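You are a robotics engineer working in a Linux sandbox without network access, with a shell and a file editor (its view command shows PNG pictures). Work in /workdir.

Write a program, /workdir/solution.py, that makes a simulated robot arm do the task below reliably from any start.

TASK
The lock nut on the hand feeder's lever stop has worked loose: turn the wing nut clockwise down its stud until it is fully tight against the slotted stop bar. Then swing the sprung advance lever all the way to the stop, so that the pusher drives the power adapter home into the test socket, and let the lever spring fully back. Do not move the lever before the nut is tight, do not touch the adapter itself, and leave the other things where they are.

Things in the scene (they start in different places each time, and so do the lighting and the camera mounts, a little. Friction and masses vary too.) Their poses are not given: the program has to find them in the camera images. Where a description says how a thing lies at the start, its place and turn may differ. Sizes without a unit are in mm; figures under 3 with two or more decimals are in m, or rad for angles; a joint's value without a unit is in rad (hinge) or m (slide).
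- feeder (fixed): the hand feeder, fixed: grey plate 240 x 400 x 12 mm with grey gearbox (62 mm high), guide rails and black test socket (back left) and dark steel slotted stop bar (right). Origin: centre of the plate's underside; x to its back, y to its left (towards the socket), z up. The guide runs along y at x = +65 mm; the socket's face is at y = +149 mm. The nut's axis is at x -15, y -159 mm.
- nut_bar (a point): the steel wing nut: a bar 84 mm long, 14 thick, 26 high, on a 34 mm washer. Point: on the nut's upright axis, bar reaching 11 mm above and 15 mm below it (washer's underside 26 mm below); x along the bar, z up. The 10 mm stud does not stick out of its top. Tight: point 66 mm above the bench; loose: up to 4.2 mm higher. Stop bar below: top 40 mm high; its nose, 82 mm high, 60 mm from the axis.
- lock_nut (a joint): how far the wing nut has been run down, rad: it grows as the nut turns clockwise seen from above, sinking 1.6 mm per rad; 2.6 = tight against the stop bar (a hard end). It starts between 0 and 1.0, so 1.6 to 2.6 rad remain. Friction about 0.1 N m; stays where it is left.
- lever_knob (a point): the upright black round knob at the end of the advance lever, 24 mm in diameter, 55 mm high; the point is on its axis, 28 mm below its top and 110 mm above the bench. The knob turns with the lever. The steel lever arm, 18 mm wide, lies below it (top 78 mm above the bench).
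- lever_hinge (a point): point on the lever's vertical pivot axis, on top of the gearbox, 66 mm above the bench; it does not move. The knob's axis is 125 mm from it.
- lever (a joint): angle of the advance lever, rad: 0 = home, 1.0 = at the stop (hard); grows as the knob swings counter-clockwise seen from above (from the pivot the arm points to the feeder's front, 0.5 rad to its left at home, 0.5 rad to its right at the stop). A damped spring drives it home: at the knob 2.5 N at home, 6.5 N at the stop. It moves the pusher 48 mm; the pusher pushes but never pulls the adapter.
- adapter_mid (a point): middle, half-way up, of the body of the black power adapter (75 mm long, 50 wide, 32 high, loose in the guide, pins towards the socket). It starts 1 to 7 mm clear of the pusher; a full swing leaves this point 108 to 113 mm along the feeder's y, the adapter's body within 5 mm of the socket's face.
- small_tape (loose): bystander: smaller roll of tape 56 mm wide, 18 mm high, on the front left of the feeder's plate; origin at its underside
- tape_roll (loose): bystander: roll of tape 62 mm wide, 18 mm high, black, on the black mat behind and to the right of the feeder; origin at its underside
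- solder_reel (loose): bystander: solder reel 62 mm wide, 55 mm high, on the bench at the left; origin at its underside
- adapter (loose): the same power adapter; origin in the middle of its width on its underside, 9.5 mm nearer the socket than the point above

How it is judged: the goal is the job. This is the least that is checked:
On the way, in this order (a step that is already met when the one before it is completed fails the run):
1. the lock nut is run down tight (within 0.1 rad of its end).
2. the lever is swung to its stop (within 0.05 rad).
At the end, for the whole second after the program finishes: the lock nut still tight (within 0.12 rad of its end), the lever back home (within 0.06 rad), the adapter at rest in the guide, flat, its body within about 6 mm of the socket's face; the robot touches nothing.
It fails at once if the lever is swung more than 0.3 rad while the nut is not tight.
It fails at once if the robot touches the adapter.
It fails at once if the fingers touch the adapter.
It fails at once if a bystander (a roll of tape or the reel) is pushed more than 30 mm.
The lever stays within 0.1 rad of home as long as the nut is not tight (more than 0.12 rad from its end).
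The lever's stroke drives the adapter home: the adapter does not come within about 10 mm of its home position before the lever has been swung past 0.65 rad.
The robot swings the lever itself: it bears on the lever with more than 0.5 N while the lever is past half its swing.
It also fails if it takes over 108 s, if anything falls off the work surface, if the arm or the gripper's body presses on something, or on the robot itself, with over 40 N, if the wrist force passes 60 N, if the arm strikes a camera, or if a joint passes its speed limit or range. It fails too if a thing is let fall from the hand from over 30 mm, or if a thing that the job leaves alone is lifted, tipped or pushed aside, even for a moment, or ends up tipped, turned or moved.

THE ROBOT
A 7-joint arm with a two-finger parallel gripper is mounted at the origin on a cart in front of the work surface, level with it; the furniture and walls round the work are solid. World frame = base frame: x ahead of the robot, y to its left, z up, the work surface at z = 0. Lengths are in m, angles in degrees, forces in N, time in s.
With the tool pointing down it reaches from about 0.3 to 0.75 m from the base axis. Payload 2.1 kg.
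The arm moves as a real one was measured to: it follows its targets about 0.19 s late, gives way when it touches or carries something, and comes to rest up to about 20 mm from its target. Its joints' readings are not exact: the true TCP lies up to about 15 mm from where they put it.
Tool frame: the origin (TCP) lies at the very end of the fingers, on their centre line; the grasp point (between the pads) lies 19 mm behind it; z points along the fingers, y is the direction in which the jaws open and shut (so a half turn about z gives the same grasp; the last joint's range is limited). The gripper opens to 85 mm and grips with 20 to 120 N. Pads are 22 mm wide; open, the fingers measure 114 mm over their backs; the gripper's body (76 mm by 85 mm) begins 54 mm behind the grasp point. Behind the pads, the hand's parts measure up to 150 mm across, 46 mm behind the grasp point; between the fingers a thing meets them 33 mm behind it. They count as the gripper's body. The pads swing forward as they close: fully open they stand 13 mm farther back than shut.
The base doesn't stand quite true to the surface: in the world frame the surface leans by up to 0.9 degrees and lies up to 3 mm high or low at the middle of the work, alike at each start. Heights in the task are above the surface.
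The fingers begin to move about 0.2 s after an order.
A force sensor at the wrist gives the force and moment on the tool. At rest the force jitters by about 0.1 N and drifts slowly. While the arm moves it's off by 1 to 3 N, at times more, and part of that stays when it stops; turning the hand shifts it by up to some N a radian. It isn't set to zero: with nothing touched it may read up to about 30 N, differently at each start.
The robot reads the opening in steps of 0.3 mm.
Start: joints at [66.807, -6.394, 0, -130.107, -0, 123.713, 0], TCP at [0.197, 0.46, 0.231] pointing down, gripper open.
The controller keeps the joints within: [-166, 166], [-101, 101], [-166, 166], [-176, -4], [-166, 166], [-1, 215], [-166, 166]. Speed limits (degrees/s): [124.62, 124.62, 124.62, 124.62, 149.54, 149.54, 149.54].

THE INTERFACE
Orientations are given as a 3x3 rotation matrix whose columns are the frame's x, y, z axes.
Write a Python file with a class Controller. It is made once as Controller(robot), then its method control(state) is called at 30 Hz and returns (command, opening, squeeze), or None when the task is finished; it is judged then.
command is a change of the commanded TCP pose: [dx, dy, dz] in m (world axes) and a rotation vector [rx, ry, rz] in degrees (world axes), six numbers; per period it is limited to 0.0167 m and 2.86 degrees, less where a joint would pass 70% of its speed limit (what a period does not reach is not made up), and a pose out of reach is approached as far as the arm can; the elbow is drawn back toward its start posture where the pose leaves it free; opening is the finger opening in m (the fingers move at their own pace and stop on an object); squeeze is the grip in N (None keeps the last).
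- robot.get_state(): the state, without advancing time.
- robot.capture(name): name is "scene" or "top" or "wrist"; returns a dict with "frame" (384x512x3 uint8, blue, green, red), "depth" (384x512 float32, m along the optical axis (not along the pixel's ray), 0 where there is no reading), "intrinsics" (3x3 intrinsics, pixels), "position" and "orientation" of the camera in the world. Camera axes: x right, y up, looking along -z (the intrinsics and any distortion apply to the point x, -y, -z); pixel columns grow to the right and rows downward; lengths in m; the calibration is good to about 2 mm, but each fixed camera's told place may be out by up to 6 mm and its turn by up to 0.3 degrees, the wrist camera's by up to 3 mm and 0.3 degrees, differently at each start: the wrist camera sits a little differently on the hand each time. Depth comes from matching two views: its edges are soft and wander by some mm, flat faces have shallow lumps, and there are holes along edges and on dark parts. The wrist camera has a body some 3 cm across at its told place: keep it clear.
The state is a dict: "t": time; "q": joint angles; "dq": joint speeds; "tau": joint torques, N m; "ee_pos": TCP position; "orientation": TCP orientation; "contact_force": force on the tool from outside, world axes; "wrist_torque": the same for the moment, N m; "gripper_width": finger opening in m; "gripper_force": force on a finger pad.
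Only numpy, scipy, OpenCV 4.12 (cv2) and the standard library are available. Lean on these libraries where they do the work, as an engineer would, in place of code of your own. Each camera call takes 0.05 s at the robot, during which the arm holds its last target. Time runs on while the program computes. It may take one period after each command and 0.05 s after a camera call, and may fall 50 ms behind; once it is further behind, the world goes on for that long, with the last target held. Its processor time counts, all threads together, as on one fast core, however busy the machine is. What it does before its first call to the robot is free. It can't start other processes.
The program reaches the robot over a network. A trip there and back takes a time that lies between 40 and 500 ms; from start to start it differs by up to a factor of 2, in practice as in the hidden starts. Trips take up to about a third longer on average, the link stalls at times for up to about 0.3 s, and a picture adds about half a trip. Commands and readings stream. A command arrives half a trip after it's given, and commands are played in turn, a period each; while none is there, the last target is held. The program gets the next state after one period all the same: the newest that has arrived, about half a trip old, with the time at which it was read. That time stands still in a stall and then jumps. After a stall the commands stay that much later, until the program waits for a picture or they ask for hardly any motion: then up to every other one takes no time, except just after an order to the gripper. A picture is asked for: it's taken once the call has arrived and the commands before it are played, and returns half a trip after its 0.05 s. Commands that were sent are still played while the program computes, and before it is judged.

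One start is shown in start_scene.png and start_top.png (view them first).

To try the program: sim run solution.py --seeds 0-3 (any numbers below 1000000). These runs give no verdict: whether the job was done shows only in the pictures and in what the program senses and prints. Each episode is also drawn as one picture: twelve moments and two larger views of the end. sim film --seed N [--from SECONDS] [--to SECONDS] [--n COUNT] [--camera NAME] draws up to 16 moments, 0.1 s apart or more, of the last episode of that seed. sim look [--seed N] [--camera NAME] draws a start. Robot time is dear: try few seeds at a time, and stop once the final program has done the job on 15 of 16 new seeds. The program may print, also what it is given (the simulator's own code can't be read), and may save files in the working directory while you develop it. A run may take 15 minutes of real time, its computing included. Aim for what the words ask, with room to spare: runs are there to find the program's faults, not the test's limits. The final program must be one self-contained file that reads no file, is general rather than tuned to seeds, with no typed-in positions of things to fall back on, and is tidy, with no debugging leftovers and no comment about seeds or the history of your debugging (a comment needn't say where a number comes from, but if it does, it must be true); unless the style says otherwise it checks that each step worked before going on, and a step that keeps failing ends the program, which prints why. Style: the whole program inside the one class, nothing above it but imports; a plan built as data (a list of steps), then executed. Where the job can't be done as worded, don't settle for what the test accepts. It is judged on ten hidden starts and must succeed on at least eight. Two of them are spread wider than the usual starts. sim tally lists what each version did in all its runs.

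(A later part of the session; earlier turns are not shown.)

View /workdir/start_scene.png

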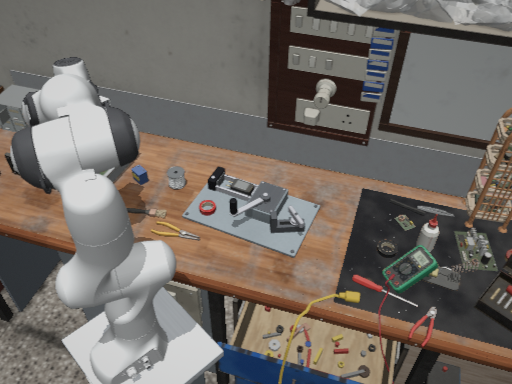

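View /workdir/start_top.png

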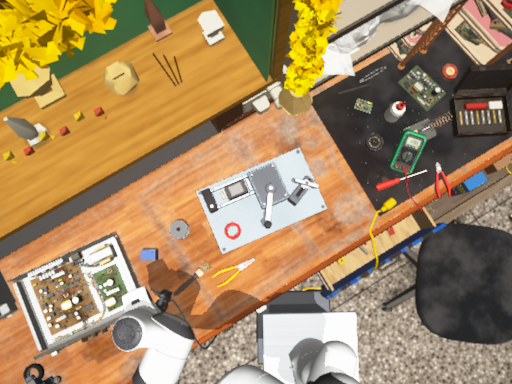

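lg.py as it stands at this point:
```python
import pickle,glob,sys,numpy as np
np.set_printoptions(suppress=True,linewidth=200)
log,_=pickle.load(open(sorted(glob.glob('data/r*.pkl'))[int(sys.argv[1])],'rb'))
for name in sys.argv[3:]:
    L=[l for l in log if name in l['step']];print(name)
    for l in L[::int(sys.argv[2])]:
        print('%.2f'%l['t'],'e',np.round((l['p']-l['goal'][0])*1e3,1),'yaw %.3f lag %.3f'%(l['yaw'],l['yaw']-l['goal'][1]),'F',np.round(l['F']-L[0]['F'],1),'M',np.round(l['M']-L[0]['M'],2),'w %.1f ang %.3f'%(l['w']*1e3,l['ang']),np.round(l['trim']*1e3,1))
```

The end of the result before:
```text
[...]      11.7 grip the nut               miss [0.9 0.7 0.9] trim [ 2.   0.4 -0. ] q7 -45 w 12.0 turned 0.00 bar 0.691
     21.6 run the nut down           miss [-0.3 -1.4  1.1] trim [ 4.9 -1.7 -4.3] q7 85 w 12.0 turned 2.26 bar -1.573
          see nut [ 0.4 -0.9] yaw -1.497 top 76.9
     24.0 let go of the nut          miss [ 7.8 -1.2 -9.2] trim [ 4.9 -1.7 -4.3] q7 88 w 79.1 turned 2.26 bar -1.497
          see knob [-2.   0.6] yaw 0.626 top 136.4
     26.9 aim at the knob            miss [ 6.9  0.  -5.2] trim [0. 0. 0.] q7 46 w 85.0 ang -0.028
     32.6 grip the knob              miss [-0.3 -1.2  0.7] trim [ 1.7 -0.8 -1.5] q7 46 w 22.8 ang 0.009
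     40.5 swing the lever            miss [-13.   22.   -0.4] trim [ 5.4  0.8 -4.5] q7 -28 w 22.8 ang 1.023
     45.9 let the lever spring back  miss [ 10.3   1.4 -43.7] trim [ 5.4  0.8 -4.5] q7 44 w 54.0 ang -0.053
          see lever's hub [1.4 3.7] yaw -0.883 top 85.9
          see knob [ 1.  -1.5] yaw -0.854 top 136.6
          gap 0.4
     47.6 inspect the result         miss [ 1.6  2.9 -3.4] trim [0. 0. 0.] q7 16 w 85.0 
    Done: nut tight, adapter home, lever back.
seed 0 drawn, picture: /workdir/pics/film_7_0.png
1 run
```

```bash
cd /workdir; python3 lg.py -1 8 "grip the nut" "run the nut" "let go" "grip the knob" "swing" "spring"
```

View /workdir/pics/film_7_0.png

```text
grip the nut
6.75 e [-3.7 -1.1 -4.2] yaw 0.674 lag -0.011 F [0. 0. 0.] M [0. 0. 0.] w 85.0 ang 1.795 [0. 0. 0.]
7.23 e [-2.5 -0.1 15.3] yaw 0.674 lag -0.016 F [-0.2  0.4 -0.4] M [0.   0.02 0.  ] w 85.0 ang 1.797 [0. 0. 0.]
7.50 e [-1.9 -0.8  5.5] yaw 0.679 lag -0.011 F [-0.2  0.1 -0.3] M [ 0.    0.02 -0.  ] w 53.7 ang 1.803 [0. 0. 0.]
7.76 e [-2.5 -0.8 -0.2] yaw 0.680 lag -0.011 F [ 0.1  0.2 -0.2] M [ 0.    0.   -0.01] w 44.1 ang 1.798 [0. 0. 0.]
8.03 e [-2.4 -0.5  1.5] yaw 0.680 lag -0.011 F [ 0.  -0.2 -0.4] M [ 0. -0.  0.] w 44.1 ang 1.798 [0. 0. 0.]
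8.30 e [-2.1 -0.2 12.9] yaw 0.679 lag -0.011 F [ 0.3 -0.2 -0.2] M [-0.01  0.02  0.  ] w 44.1 ang 1.800 [0. 0. 0.]
8.57 e [-1.6 -0.3 22.4] yaw 0.679 lag -0.011 F [ 0.4 -0.4 -0.5] M [-0.01  0.02  0.01] w 44.1 ang 1.804 [0. 0. 0.]
8.83 e [-2.  -0.4 18.5] yaw 0.680 lag -0.011 F [-0.3 -0.  -0.9] M [-0.    0.03 -0.  ] w 44.1 ang 1.801 [0. 0. 0.]
9.10 e [-1.9 -0.6  6.3] yaw 0.680 lag -0.010 F [-0.5 -0.3 -0.5] M [-0.  0. -0.] w 44.1 ang 1.802 [0. 0. 0.]
9.37 e [-2.1 -0.5  0.1] yaw 0.680 lag -0.010 F [ 0.3 -0.1 -0.5] M [-0.01  0.01 -0.  ] w 44.1 ang 1.800 [0. 0. 0.]
9.63 e [-0.4 -0.   0. ] yaw 0.680 lag -0.005 F [ 0.2 -0.2 -0.3] M [-0.02  0.01 -0.  ] w 44.1 ang 1.801 [ 2.   0.4 -0. ]
9.90 e [-1.8 -0.1  0.1] yaw 0.680 lag -0.011 F [-0.3 -0.2 -0.4] M [-0.03  0.04  0.  ] w 44.1 ang 1.802 [ 2.   0.4 -0. ]
10.17 e [ 1.2 -0.3  0.7] yaw 0.686 lag -0.005 F [-0.1  0.3 -0.1] M [-0.01  0.04  0.01] w 44.1 ang 1.826 [ 2.   0.4 -0. ]
10.43 e [ 1.3 -0.2  0.6] yaw 0.686 lag -0.004 F [ 0.2 -0.2 -0.3] M [-0.02  0.05  0.01] w 44.1 ang 1.827 [ 2.   0.4 -0. ]
10.70 e [ 1.3 -0.   0.6] yaw 0.686 lag -0.004 F [ 0.3 -0.1 -0.1] M [-0.02  0.04  0.  ] w 44.1 ang 1.827 [ 2.   0.4 -0. ]
10.97 e [0.9 1.  1. ] yaw 0.687 lag -0.004 F [-1.9 -5.4 -3.1] M [-1.97  0.45  0.1 ] w 12.0 ang 1.821 [ 2.   0.4 -0. ]
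11.23 e [0.9 0.7 0.9] yaw 0.686 lag -0.004 F [-2.7  0.4  4.5] M [0.07 0.84 0.04] w 12.0 ang 1.822 [ 2.   0.4 -0. ]
11.50 e [0.9 0.7 0.9] yaw 0.686 lag -0.004 F [-3.   0.1  4.8] M [-0.02  0.86  0.06] w 12.0 ang 1.822 [ 2.   0.4 -0. ]
run the nut
11.67 e [0.9 0.7 0.9] yaw 0.686 lag 0.004 F [0. 0. 0.] M [0. 0. 0.] w 12.0 ang 1.822 [ 2.   0.4 -0. ]
11.93 e [0.9 0.7 0.9] yaw 0.686 lag 0.070 F [ 0.4  0.4 -0.1] M [ 0.07 -0.02  0.01] w 12.0 ang 1.822 [ 2.   0.4 -0. ]
12.20 e [0.9 0.6 0.9] yaw 0.669 lag 0.120 F [ 1.1  0.5 -1. ] M [ 0.12 -0.21  0.03] w 12.0 ang 1.822 [ 2.   0.4 -0. ]
12.47 e [0.9 0.6 1. ] yaw 0.609 lag 0.126 F [ 2.9  0.6 -5.7] M [-0.11 -0.82  0.03] w 12.0 ang 1.822 [ 2.   0.4 -0.1]
12.73 e [0.9 0.5 1. ] yaw 0.543 lag 0.127 F [ 2.9 -0.8 -5.6] M [-0.24 -0.76  0.04] w 12.0 ang 1.822 [ 2.2  0.4 -0.5]
13.00 e [1.  0.4 1. ] yaw 0.476 lag 0.127 F [ 3.5 -1.  -5.4] M [-0.15 -0.72  0.04] w 12.0 ang 1.823 [ 2.4  0.3 -0.8]
13.27 e [1.  0.3 1. ] yaw 0.410 lag 0.128 F [ 2.8 -0.1 -5.6] M [-0.08 -0.67  0.05] w 12.0 ang 1.823 [ 2.6  0.3 -1.1]
13.53 e [1.  0.2 1. ] yaw 0.343 lag 0.128 F [ 3.1  0.6 -5.4] M [ 0.02 -0.62  0.05] w 12.0 ang 1.823 [ 2.8  0.3 -1.4]
13.80 e [1.  0.1 1. ] yaw 0.277 lag 0.128 F [ 3.1 -0.7 -4.4] M [ 0.1  -0.6   0.05] w 12.0 ang 1.824 [ 3.   0.3 -1.7]
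14.07 e [1. 0. 1.] yaw 0.210 lag 0.128 F [ 3.4  0.4 -4.3] M [ 0.13 -0.54  0.06] w 12.0 ang 1.824 [ 3.1  0.3 -1.8]
14.33 e [ 1.  -0.1  1. ] yaw 0.144 lag 0.128 F [ 3.4 -0.4 -4.2] M [ 0.12 -0.5   0.07] w 12.0 ang 1.824 [ 3.2  0.3 -2. ]
14.60 e [ 1.1 -0.2  1. ] yaw 0.077 lag 0.128 F [ 3.4 -0.4 -4.4] M [ 0.11 -0.46  0.08] w 12.0 ang 1.825 [ 3.4  0.2 -2.2]
14.87 e [ 1.  -0.2  1. ] yaw 0.010 lag 0.128 F [ 3.  -1.1 -4.7] M [ 0.12 -0.42  0.08] w 12.0 ang 1.825 [ 3.6  0.2 -2.4]
15.13 e [ 1.  -0.3  1. ] yaw -0.057 lag 0.128 F [ 2.4 -0.8 -4. ] M [ 0.15 -0.37  0.09] w 12.0 ang 1.825 [ 3.7  0.2 -2.6]
15.39 e [ 1.  -0.4  1. ] yaw -0.121 lag 0.130 F [ 3.4 -1.8 -3.8] M [ 0.15 -0.34  0.09] w 12.0 ang 1.825 [ 3.8  0.1 -2.8]
15.67 e [ 1.  -0.5  1. ] yaw -0.190 lag 0.128 F [ 4.1 -1.4 -4.2] M [ 0.16 -0.33  0.1 ] w 12.0 ang 1.825 [ 4.   0.  -2.9]
15.93 e [ 1.  -0.6  1. ] yaw -0.257 lag 0.128 F [ 3.4 -1.3 -4. ] M [ 0.18 -0.29  0.11] w 12.0 ang 1.825 [ 4.1 -0.  -3.1]
16.20 e [ 0.9 -0.6  1. ] yaw -0.323 lag 0.128 F [ 3.2 -2.3 -4. ] M [ 0.18 -0.27  0.11] w 12.0 ang 1.825 [ 4.3 -0.1 -3.2]
16.40 e [ 0.9 -0.7  1. ] yaw -0.373 lag 0.145 F [ 2.3 -2.5 -3.4] M [ 0.18 -0.23  0.12] w 12.0 ang 1.825 [ 4.4 -0.2 -3.4]
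16.73 e [ 0.9 -0.8  1. ] yaw -0.452 lag 0.132 F [ 3.  -1.6 -3.1] M [ 0.22 -0.21  0.12] w 12.0 ang 1.824 [ 4.5 -0.2 -3.4]
17.00 e [ 0.8 -0.9  1. ] yaw -0.517 lag 0.134 F [ 2.9 -2.8 -3.1] M [ 0.22 -0.2   0.13] w 12.0 ang 1.824 [ 4.6 -0.3 -3.6]
17.26 e [ 0.8 -0.9  1. ] yaw -0.582 lag 0.136 F [ 2.7 -2.9 -3.2] M [ 0.24 -0.16  0.13] w 12.0 ang 1.824 [ 4.7 -0.4 -3.7]
17.53 e [ 0.7 -1.   1. ] yaw -0.650 lag 0.134 F [ 2.8 -2.6 -4.3] M [ 0.26 -0.14  0.14] w 12.0 ang 1.824 [ 4.8 -0.5 -3.8]
17.80 e [ 0.6 -1.1  0.9] yaw -0.717 lag 0.134 F [ 2.7 -2.8 -2.5] M [ 0.31 -0.12  0.15] w 12.0 ang 1.823 [ 4.9 -0.6 -3.9]
18.07 e [ 0.6 -1.1  0.9] yaw -0.784 lag 0.134 F [ 2.3 -2.4 -2.5] M [ 0.32 -0.08  0.16] w 12.0 ang 1.823 [ 4.9 -0.7 -4. ]
18.33 e [ 0.5 -1.2  1. ] yaw -0.850 lag 0.134 F [ 2.3 -3.7 -2.2] M [ 0.33 -0.01  0.16] w 12.0 ang 1.822 [ 5.  -0.8 -4. ]
18.60 e [ 0.5 -1.2  0.9] yaw -0.917 lag 0.134 F [ 1.  -3.  -2.3] M [0.36 0.08 0.17] w 12.0 ang 1.822 [ 5.  -0.8 -4.1]
18.87 e [ 0.4 -1.3  1. ] yaw -0.984 lag 0.134 F [ 1.1 -3.1 -2.4] M [0.4  0.18 0.16] w 12.0 ang 1.822 [ 5.  -0.9 -4.1]
19.13 e [ 0.3 -1.3  1. ] yaw -1.050 lag 0.134 F [ 0.4 -3.9 -1.8] M [0.43 0.31 0.18] w 12.0 ang 1.821 [ 5.  -0.9 -4.1]
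19.40 e [ 0.3 -1.4  1. ] yaw -1.117 lag 0.134 F [-0.1 -4.1 -2.4] M [0.46 0.41 0.19] w 12.0 ang 1.821 [ 5.  -0.9 -4.2]
19.67 e [ 0.2 -1.4  1. ] yaw -1.183 lag 0.134 F [-0.4 -3.3 -1.9] M [0.5  0.43 0.18] w 12.0 ang 1.820 [ 5.  -1.  -4.2]
19.93 e [ 0.1 -1.4  1. ] yaw -1.250 lag 0.134 F [-0.5 -3.9 -1.5] M [0.51 0.44 0.2 ] w 12.0 ang 1.820 [ 5.  -1.  -4.2]
20.20 e [ 0.  -1.4  1. ] yaw -1.317 lag 0.134 F [-0.6 -4.2 -1.2] M [0.53 0.46 0.19] w 12.0 ang 1.819 [ 5.  -1.1 -4.2]
20.47 e [-0.1 -1.5  1. ] yaw -1.383 lag 0.134 F [-0.9 -4.2 -1.4] M [0.55 0.48 0.2 ] w 12.0 ang 1.818 [ 5.  -1.2 -4.2]
20.73 e [-0.2 -1.5  1. ] yaw -1.450 lag 0.134 F [-1.5 -3.7 -1.6] M [0.6  0.49 0.2 ] w 12.0 ang 1.818 [ 5.  -1.3 -4.3]
21.00 e [-0.2 -1.5  1. ] yaw -1.512 lag 0.139 F [-1.8 -4.4 -0.9] M [0.59 0.54 0.55] w 12.0 ang 1.817 [ 5.  -1.4 -4.3]
21.26 e [-0.3 -1.5  1. ] yaw -1.552 lag 0.116 F [-1.2 -4.8 -0.6] M [0.49 0.57 1.22] w 12.0 ang 1.817 [ 4.9 -1.5 -4.3]
21.53 e [-0.3 -1.4  1.1] yaw -1.577 lag 0.091 F [-2.  -4.4 -0.6] M [0.46 0.61 1.58] w 12.0 ang 1.817 [ 4.9 -1.6 -4.3]
let go
21.60 e [-0.3 -1.4  1.1] yaw -1.578 lag 0.090 F [0. 0. 0.] M [0. 0. 0.] w 12.0 ang 1.817 [ 4.9 -1.7 -4.3]
21.87 e [-0.3 -1.4  1.1] yaw -1.578 lag 0.089 F [-0.   0.1  0.1] M [-0.01 -0.01  0.  ] w 12.0 ang 1.817 [ 4.9 -1.7 -4.3]
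22.13 e [-0.1 -1.6 -1.6] yaw -1.620 lag 0.048 F [ 3.3 -0.6 -4.9] M [-0.25 -1.14 -1.48] w 34.2 ang 1.818 [ 4.9 -1.7 -4.3]
22.40 e [-0.5 -1.8 -4.3] yaw -1.638 lag 0.030 F [ 3.1  0.1 -4.9] M [-0.23 -1.15 -1.46] w 44.1 ang 1.815 [ 4.9 -1.7 -4.3]
22.67 e [ -0.6  -2.7 -14.1] yaw -1.640 lag 0.027 F [ 3.1 -0.5 -4.9] M [-0.23 -1.15 -1.47] w 44.1 ang 1.817 [ 4.9 -1.7 -4.3]
22.93 e [ -0.5  -2.8 -43.9] yaw -1.642 lag 0.026 F [ 2.8  0.3 -5.1] M [-0.23 -1.12 -1.46] w 44.1 ang 1.818 [ 4.9 -1.7 -4.3]
23.20 e [  7.   -2.8 -56.7] yaw -1.643 lag 0.025 F [ 2.   0.2 -5.3] M [-0.23 -1.12 -1.46] w 44.1 ang 1.876 [ 4.9 -1.7 -4.3]
23.47 e [  9.6  -1.9 -27.2] yaw -1.644 lag 0.023 F [ 3.  -1.5 -4.7] M [-0.25 -1.09 -1.46] w 44.1 ang 1.896 [ 4.9 -1.7 -4.3]
23.73 e [ 9.4 -1.4 -9.3] yaw -1.645 lag 0.022 F [ 3.  -0.5 -4.2] M [-0.27 -1.07 -1.46] w 46.4 ang 1.893 [ 4.9 -1.7 -4.3]
grip the knob
26.85 e [ 3.7  0.2 -1.5] yaw -0.514 lag -0.014 F [0. 0. 0.] M [0. 0. 0.] w 85.0 ang -0.028 [0. 0. 0.]
27.45 e [ 6.6  0.1 16.5] yaw -0.514 lag -0.014 F [0.7 0.1 0.8] M [ 0.01 -0.02  0.  ] w 85.0 ang -0.027 [0. 0. 0.]
27.72 e [ 1.1 -0.5  2.9] yaw -0.512 lag -0.012 F [ 0.1  0.6 -0.9] M [-0.01  0.04 -0.  ] w 55.2 ang -0.001 [0. 0. 0.]
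27.98 e [-0.8 -0.7  0.1] yaw -0.511 lag -0.011 F [0.1 0.2 0.1] M [0.01 0.01 0.01] w 54.0 ang 0.008 [0. 0. 0.]
28.25 e [-0.7 -0.6  4.4] yaw -0.511 lag -0.011 F [ 0.3  0.2 -0.1] M [0.01 0.02 0.  ] w 54.0 ang 0.007 [0. 0. 0.]
28.42 e [-0.6 -0.5 16.8] yaw -0.511 lag -0.011 F [0.1 0.4 0.6] M [0.01 0.01 0.01] w 54.0 ang 0.006 [0. 0. 0.]
28.78 e [-1.7 -0.6 27.2] yaw -0.511 lag -0.011 F [0.2 0.3 0.3] M [0.   0.02 0.01] w 54.0 ang 0.010 [0. 0. 0.]
29.05 e [-1.2 -0.3 36.7] yaw -0.511 lag -0.011 F [0.6 0.5 0.7] M [-0.01  0.03  0.01] w 54.0 ang 0.007 [0. 0. 0.]
29.32 e [-1.8  0.1 29.4] yaw -0.511 lag -0.011 F [-0.  -0.1  0.9] M [-0.01  0.01  0.  ] w 54.0 ang 0.006 [0. 0. 0.]
29.58 e [-1.8  0.5 14.1] yaw -0.512 lag -0.012 F [-0.2  0.8 -0.3] M [-0.01  0.02  0.  ] w 54.0 ang 0.004 [0. 0. 0.]
29.85 e [-1.7  0.8  3.7] yaw -0.512 lag -0.012 F [ 0.9  0.8 -0.6] M [-0.02  0.    0.01] w 54.0 ang 0.001 [0. 0. 0.]
30.12 e [-1.7  0.8  1.6] yaw -0.511 lag -0.011 F [0.6 0.2 0.1] M [-0.02  0.   -0.  ] w 54.0 ang 0.001 [0. 0. 0.]
30.38 e [-0.3  0.2  0.3] yaw -0.511 lag -0.005 F [ 0.6  0.3 -0.1] M [-0.02  0.01  0.  ] w 54.0 ang 0.000 [ 1.7 -0.8 -1.5]
30.65 e [-1.6  0.9  1.6] yaw -0.511 lag -0.011 F [0.8 0.4 0.2] M [-0.02 -0.    0.  ] w 54.0 ang 0.000 [ 1.7 -0.8 -1.5]
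30.91 e [-1.   0.9  1.7] yaw -0.511 lag -0.011 F [0.3 0.  0.5] M [-0.03  0.01  0.  ] w 54.0 ang -0.002 [ 1.7 -0.8 -1.5]
31.18 e [0.4 0.2 0.7] yaw -0.509 lag -0.009 F [0.5 0.2 0.1] M [-0.02  0.04 -0.  ] w 54.0 ang -0.003 [ 1.7 -0.8 -1.5]
31.45 e [0.3 0.2 0.6] yaw -0.509 lag -0.009 F [0.8 0.2 0.2] M [-0.02  0.04 -0.  ] w 54.0 ang -0.003 [ 1.7 -0.8 -1.5]
31.72 e [0.3 0.2 0.6] yaw -0.509 lag -0.009 F [ 0.8  0.3 -0. ] M [-0.03  0.04  0.  ] w 54.0 ang -0.003 [ 1.7 -0.8 -1.5]
31.98 e [0.4 0.2 0.6] yaw -0.509 lag -0.009 F [0.8 0.3 0. ] M [-0.02  0.02  0.01] w 43.2 ang -0.003 [ 1.7 -0.8 -1.5]
32.25 e [-0.3 -1.2  0.7] yaw -0.507 lag -0.007 F [-3.1 -1.6  4.7] M [-0.43  1.01 -0.04] w 22.8 ang 0.009 [ 1.7 -0.8 -1.5]
32.52 e [-0.3 -1.2  0.7] yaw -0.507 lag -0.007 F [-3.3 -0.9  5.1] M [-0.27  1.05 -0.03] w 22.8 ang 0.009 [ 1.7 -0.8 -1.5]
swing
32.65 e [ 0.2 -0.2  0.7] yaw -0.507 lag -0.015 F [0. 0. 0.] M [0. 0. 0.] w 22.8 ang 0.009 [ 1.7 -0.8 -1.5]
32.92 e [3.9 7.2 0.7] yaw -0.505 lag -0.080 F [-0.1  0.8  0.2] M [ 0.21 -0.   -0.08] w 22.8 ang 0.010 [ 1.7 -0.8 -1.5]
33.18 e [ 5.8 12.3  0.7] yaw -0.469 lag -0.110 F [0.7 2.5 1.7] M [ 0.49  0.02 -0.52] w 22.8 ang 0.033 [ 1.7 -0.8 -1.5]
33.45 e [ 5.1 12.7  0.7] yaw -0.404 lag -0.112 F [ 0.1  3.1 -0.1] M [ 0.53 -0.25 -0.49] w 22.8 ang 0.099 [ 1.7 -0.8 -1.5]
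33.72 e [ 4.4 13.1  0.6] yaw -0.338 lag -0.113 F [ 0.7  2.4 -0.5] M [ 0.37 -0.38 -0.52] w 22.8 ang 0.164 [ 1.7 -0.8 -1.5]
33.98 e [ 3.8 13.6  0.6] yaw -0.273 lag -0.114 F [1.  1.8 0.2] M [ 0.18 -0.43 -0.56] w 22.8 ang 0.228 [ 1.7 -0.8 -1.5]
34.25 e [ 3.1 13.8  0.5] yaw -0.207 lag -0.115 F [ 0.7  1.7 -0.3] M [ 0.1  -0.46 -0.56] w 22.8 ang 0.295 [ 1.7 -0.8 -1.5]
34.52 e [ 2.3 13.9  0.4] yaw -0.140 lag -0.115 F [1.5 3.3 0.2] M [ 0.   -0.48 -0.58] w 22.8 ang 0.362 [ 1.7 -0.8 -1.5]
34.78 e [ 1.5 14.   0.4] yaw -0.074 lag -0.115 F [ 1.6  3.4 -0.4] M [-0.13 -0.53 -0.58] w 22.8 ang 0.429 [ 1.7 -0.8 -1.5]
35.04 e [ 0.7 14.3  0.3] yaw -0.009 lag -0.118 F [ 1.3  3.4 -1. ] M [-0.22 -0.54 -0.58] w 22.8 ang 0.493 [ 1.7 -0.8 -1.5]
35.32 e [-0.1 14.1  0.2] yaw 0.059 lag -0.116 F [ 0.5  3.2 -0.1] M [-0.34 -0.56 -0.57] w 22.8 ang 0.562 [ 1.7 -0.8 -1.5]
35.58 e [-0.9 13.9  0.1] yaw 0.126 lag -0.116 F [ 1.6  2.9 -1.2] M [-0.41 -0.64 -0.59] w 22.8 ang 0.630 [ 1.7 -0.8 -1.5]
35.85 e [-1.6 13.8  0.1] yaw 0.193 lag -0.115 F [ 1.7  4.9 -3.6] M [-0.41 -0.99 -0.61] w 22.8 ang 0.697 [ 1.7 -0.8 -1.5]
36.12 e [-2.5 13.8  0. ] yaw 0.259 lag -0.116 F [ 3.6  4.4 -6.1] M [-0.31 -1.49 -0.67] w 22.8 ang 0.763 [ 1.9 -0.8 -1.8]
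36.38 e [-2.5 11.9 -0.1] yaw 0.324 lag -0.100 F [ 4.6  5.1 -6.7] M [-0.16 -1.72 -0.73] w 22.8 ang 0.828 [ 2.3 -0.7 -2.3]
36.65 e [-1.1  8.  -0.2] yaw 0.381 lag -0.065 F [ 5.5  5.4 -6. ] M [ 0.13 -1.79 -0.73] w 22.8 ang 0.883 [ 2.9 -0.4 -2.9]
36.92 e [-1.   7.4 -0.2] yaw 0.408 lag -0.060 F [ 5.8  6.  -5. ] M [ 0.17 -1.64 -0.73] w 22.8 ang 0.910 [ 3.5 -0.2 -3.3]
37.18 e [-1.   7.1 -0.3] yaw 0.430 lag -0.058 F [ 4.6  5.6 -4.2] M [ 0.24 -1.49 -0.7 ] w 22.8 ang 0.934 [ 4.   0.1 -3.7]
37.45 e [-1.   6.8 -0.3] yaw 0.453 lag -0.047 F [ 4.3  5.9 -4. ] M [ 0.33 -1.36 -0.68] w 22.8 ang 0.957 [ 4.5  0.3 -4. ]
37.72 e [-1.2  6.9 -0.4] yaw 0.471 lag -0.029 F [ 3.   6.1 -2.9] M [ 0.44 -1.1  -0.6 ] w 22.8 ang 0.978 [ 4.8  0.5 -4.3]
37.98 e [-1.9  8.1 -0.4] yaw 0.477 lag -0.023 F [ 2.5  6.8 -2.4] M [ 0.61 -0.87 -0.5 ] w 22.8 ang 0.988 [ 5.1  0.6 -4.4]
38.25 e [-2.8  9.3 -0.4] yaw 0.483 lag -0.017 F [ 1.4  7.  -1.7] M [ 0.78 -0.64 -0.4 ] w 22.8 ang 0.998 [ 5.2  0.7 -4.5]
38.52 e [-3.7 10.5 -0.4] yaw 0.489 lag -0.011 F [ 0.7  7.9 -1. ] M [ 0.99 -0.39 -0.3 ] w 22.8 ang 1.008 [ 5.3  0.8 -4.5]
38.78 e [-4.6 11.7 -0.4] yaw 0.495 lag -0.005 F [ 0.2  8.5 -0.6] M [ 1.16 -0.15 -0.18] w 22.8 ang 1.017 [ 5.4  0.8 -4.5]
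39.05 e [-5.9 13.4 -0.4] yaw 0.498 lag -0.002 F [-1.4  9.8  0.5] M [ 1.41  0.22 -0.2 ] w 22.8 ang 1.021 [ 5.4  0.8 -4.5]
39.32 e [-7.5 15.5 -0.4] yaw 0.498 lag -0.002 F [-2.8 10.8  1. ] M [ 1.61  0.49 -0.22] w 22.8 ang 1.021 [ 5.4  0.8 -4.5]
39.58 e [-9.1 17.6 -0.4] yaw 0.499 lag -0.001 F [-4.  11.9  1.6] M [ 1.8   0.79 -0.23] w 22.8 ang 1.022 [ 5.4  0.8 -4.5]
39.85 e [-10.8  19.6  -0.4] yaw 0.499 lag -0.001 F [-4.8 12.8  2.1] M [ 1.97  0.98 -0.25] w 22.8 ang 1.022 [ 5.4  0.8 -4.5]
40.12 e [-12.5  21.5  -0.4] yaw 0.499 lag -0.001 F [-6.  13.7  2.2] M [ 2.09  1.16 -0.28] w 22.8 ang 1.023 [ 5.4  0.8 -4.5]
40.38 e [-13.   22.   -0.4] yaw 0.500 lag -0.000 F [-6.9 14.7  2.6] M [ 2.25  1.32 -0.31] w 22.8 ang 1.023 [ 5.4  0.8 -4.5]
spring
40.52 e [-12.9  21.9  -0.4] yaw 0.500 lag -0.000 F [0. 0. 0.] M [0. 0. 0.] w 22.8 ang 1.023 [ 5.4  0.8 -4.5]
40.78 e [-10.9  19.6  -0.4] yaw 0.500 lag -0.000 F [ 0.1  0.1 -0.1] M [ 0.01 -0.01  0.01] w 22.8 ang 1.023 [ 5.4  0.8 -4.5]
41.05 e [-2.2  7.6 -4.4] yaw 0.500 lag 0.000 F [ 9.2 -4.8 -8.2] M [-0.32 -2.31  0.12] w 53.1 ang 1.082 [ 5.4  0.8 -4.5]
41.32 e [ 4.8 -1.5 -5.3] yaw 0.504 lag 0.004 F [ 4.6 -6.9 -3.8] M [-1.02 -0.86  0.33] w 54.0 ang 1.084 [ 5.4  0.8 -4.5]
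41.58 e [10.1 -7.5 -6.1] yaw 0.518 lag 0.077 F [ 5.6 -7.2 -3. ] M [-0.95 -1.18  0.28] w 54.0 ang 1.034 [ 5.4  0.8 -4.5]
41.85 e [ 12.5 -13.   -6.2] yaw 0.494 lag 0.181 F [ 5.2 -7.1 -4.2] M [-0.98 -1.55  0.26] w 54.0 ang 0.950 [ 5.4  0.8 -4.5]
42.12 e [ 11.2 -16.1  -5.9] yaw 0.378 lag 0.203 F [ 7.6 -7.6 -4.4] M [-1.02 -1.71  0.26] w 54.0 ang 0.827 [ 5.4  0.8 -4.5]
42.38 e [  8.9 -17.7  -5.6] yaw 0.249 lag 0.213 F [ 8.6 -7.8 -5. ] M [-1.05 -1.9   0.26] w 54.0 ang 0.689 [ 5.4  0.8 -4.5]
42.65 e [  6.2 -17.3  -5.3] yaw 0.105 lag 0.206 F [11.  -9.8 -6.4] M [-1.17 -2.31  0.26] w 54.0 ang 0.540 [ 5.4  0.8 -4.5]
42.91 e [  3.1 -18.   -4.7] yaw -0.032 lag 0.195 F [ 12.3  -8.9 -10.8] M [-1.44 -2.81  0.25] w 54.0 ang 0.415 [ 5.4  0.8 -4.5]
43.17 e [ -1.  -17.2  -3.7] yaw -0.164 lag 0.172 F [13.3 -9.8 -8.9] M [-1.58 -2.86  0.28] w 54.0 ang 0.300 [ 5.4  0.8 -4.5]
43.45 e [ -3.3 -14.   -2.9] yaw -0.284 lag 0.139 F [ 12.5 -11.2  -9.2] M [-1.68 -2.73  0.31] w 54.0 ang 0.192 [ 5.4  0.8 -4.5]
43.72 e [-2.9 -9.9 -3.4] yaw -0.378 lag 0.102 F [ 10.4 -13.3  -8.3] M [-2.02 -2.36  0.34] w 54.0 ang 0.103 [ 5.4  0.8 -4.5]
43.88 e [-2.6 -8.5 -4. ] yaw -0.421 lag 0.079 F [ 11.5 -14.   -7.9] M [-2.03 -2.37  0.36] w 54.0 ang 0.070 [ 5.4  0.8 -4.5]
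44.25 e [ 0.6 -1.6 -4.5] yaw -0.471 lag 0.029 F [ 11.3 -13.4  -8.2] M [-2.03 -2.35  0.35] w 54.0 ang 0.009 [ 5.4  0.8 -4.5]
44.52 e [ 1.  -0.3 -4.7] yaw -0.478 lag 0.022 F [ 11.  -13.1  -8.1] M [-2.02 -2.34  0.36] w 54.0 ang -0.002 [ 5.4  0.8 -4.5]
44.78 e [ 1.1 -0.3 -4.6] yaw -0.478 lag 0.022 F [ 10.7 -13.1  -8.2] M [-2.03 -2.34  0.36] w 54.0 ang -0.002 [ 5.4  0.8 -4.5]
45.05 e [  1.1  -0.3 -10.9] yaw -0.478 lag 0.022 F [ 10.8 -13.5  -8.1] M [-2.02 -2.34  0.36] w 54.0 ang -0.002 [ 5.4  0.8 -4.5]
45.32 e [  1.3  -0.2 -37.9] yaw -0.478 lag 0.022 F [ 10.7 -13.1  -8.6] M [-2.03 -2.33  0.36] w 54.0 ang -0.003 [ 5.4  0.8 -4.5]
45.58 e [  6.6   1.4 -61.9] yaw -0.478 lag 0.022 F [ 10.9 -14.1  -9. ] M [-2.02 -2.33  0.36] w 54.0 ang -0.037 [ 5.4  0.8 -4.5]
45.85 e [ 10.2   1.5 -48.2] yaw -0.478 lag 0.022 F [ 11.9 -14.1  -8.4] M [-2.01 -2.36  0.36] w 54.0 ang -0.053 [ 5.4  0.8 -4.5]
```

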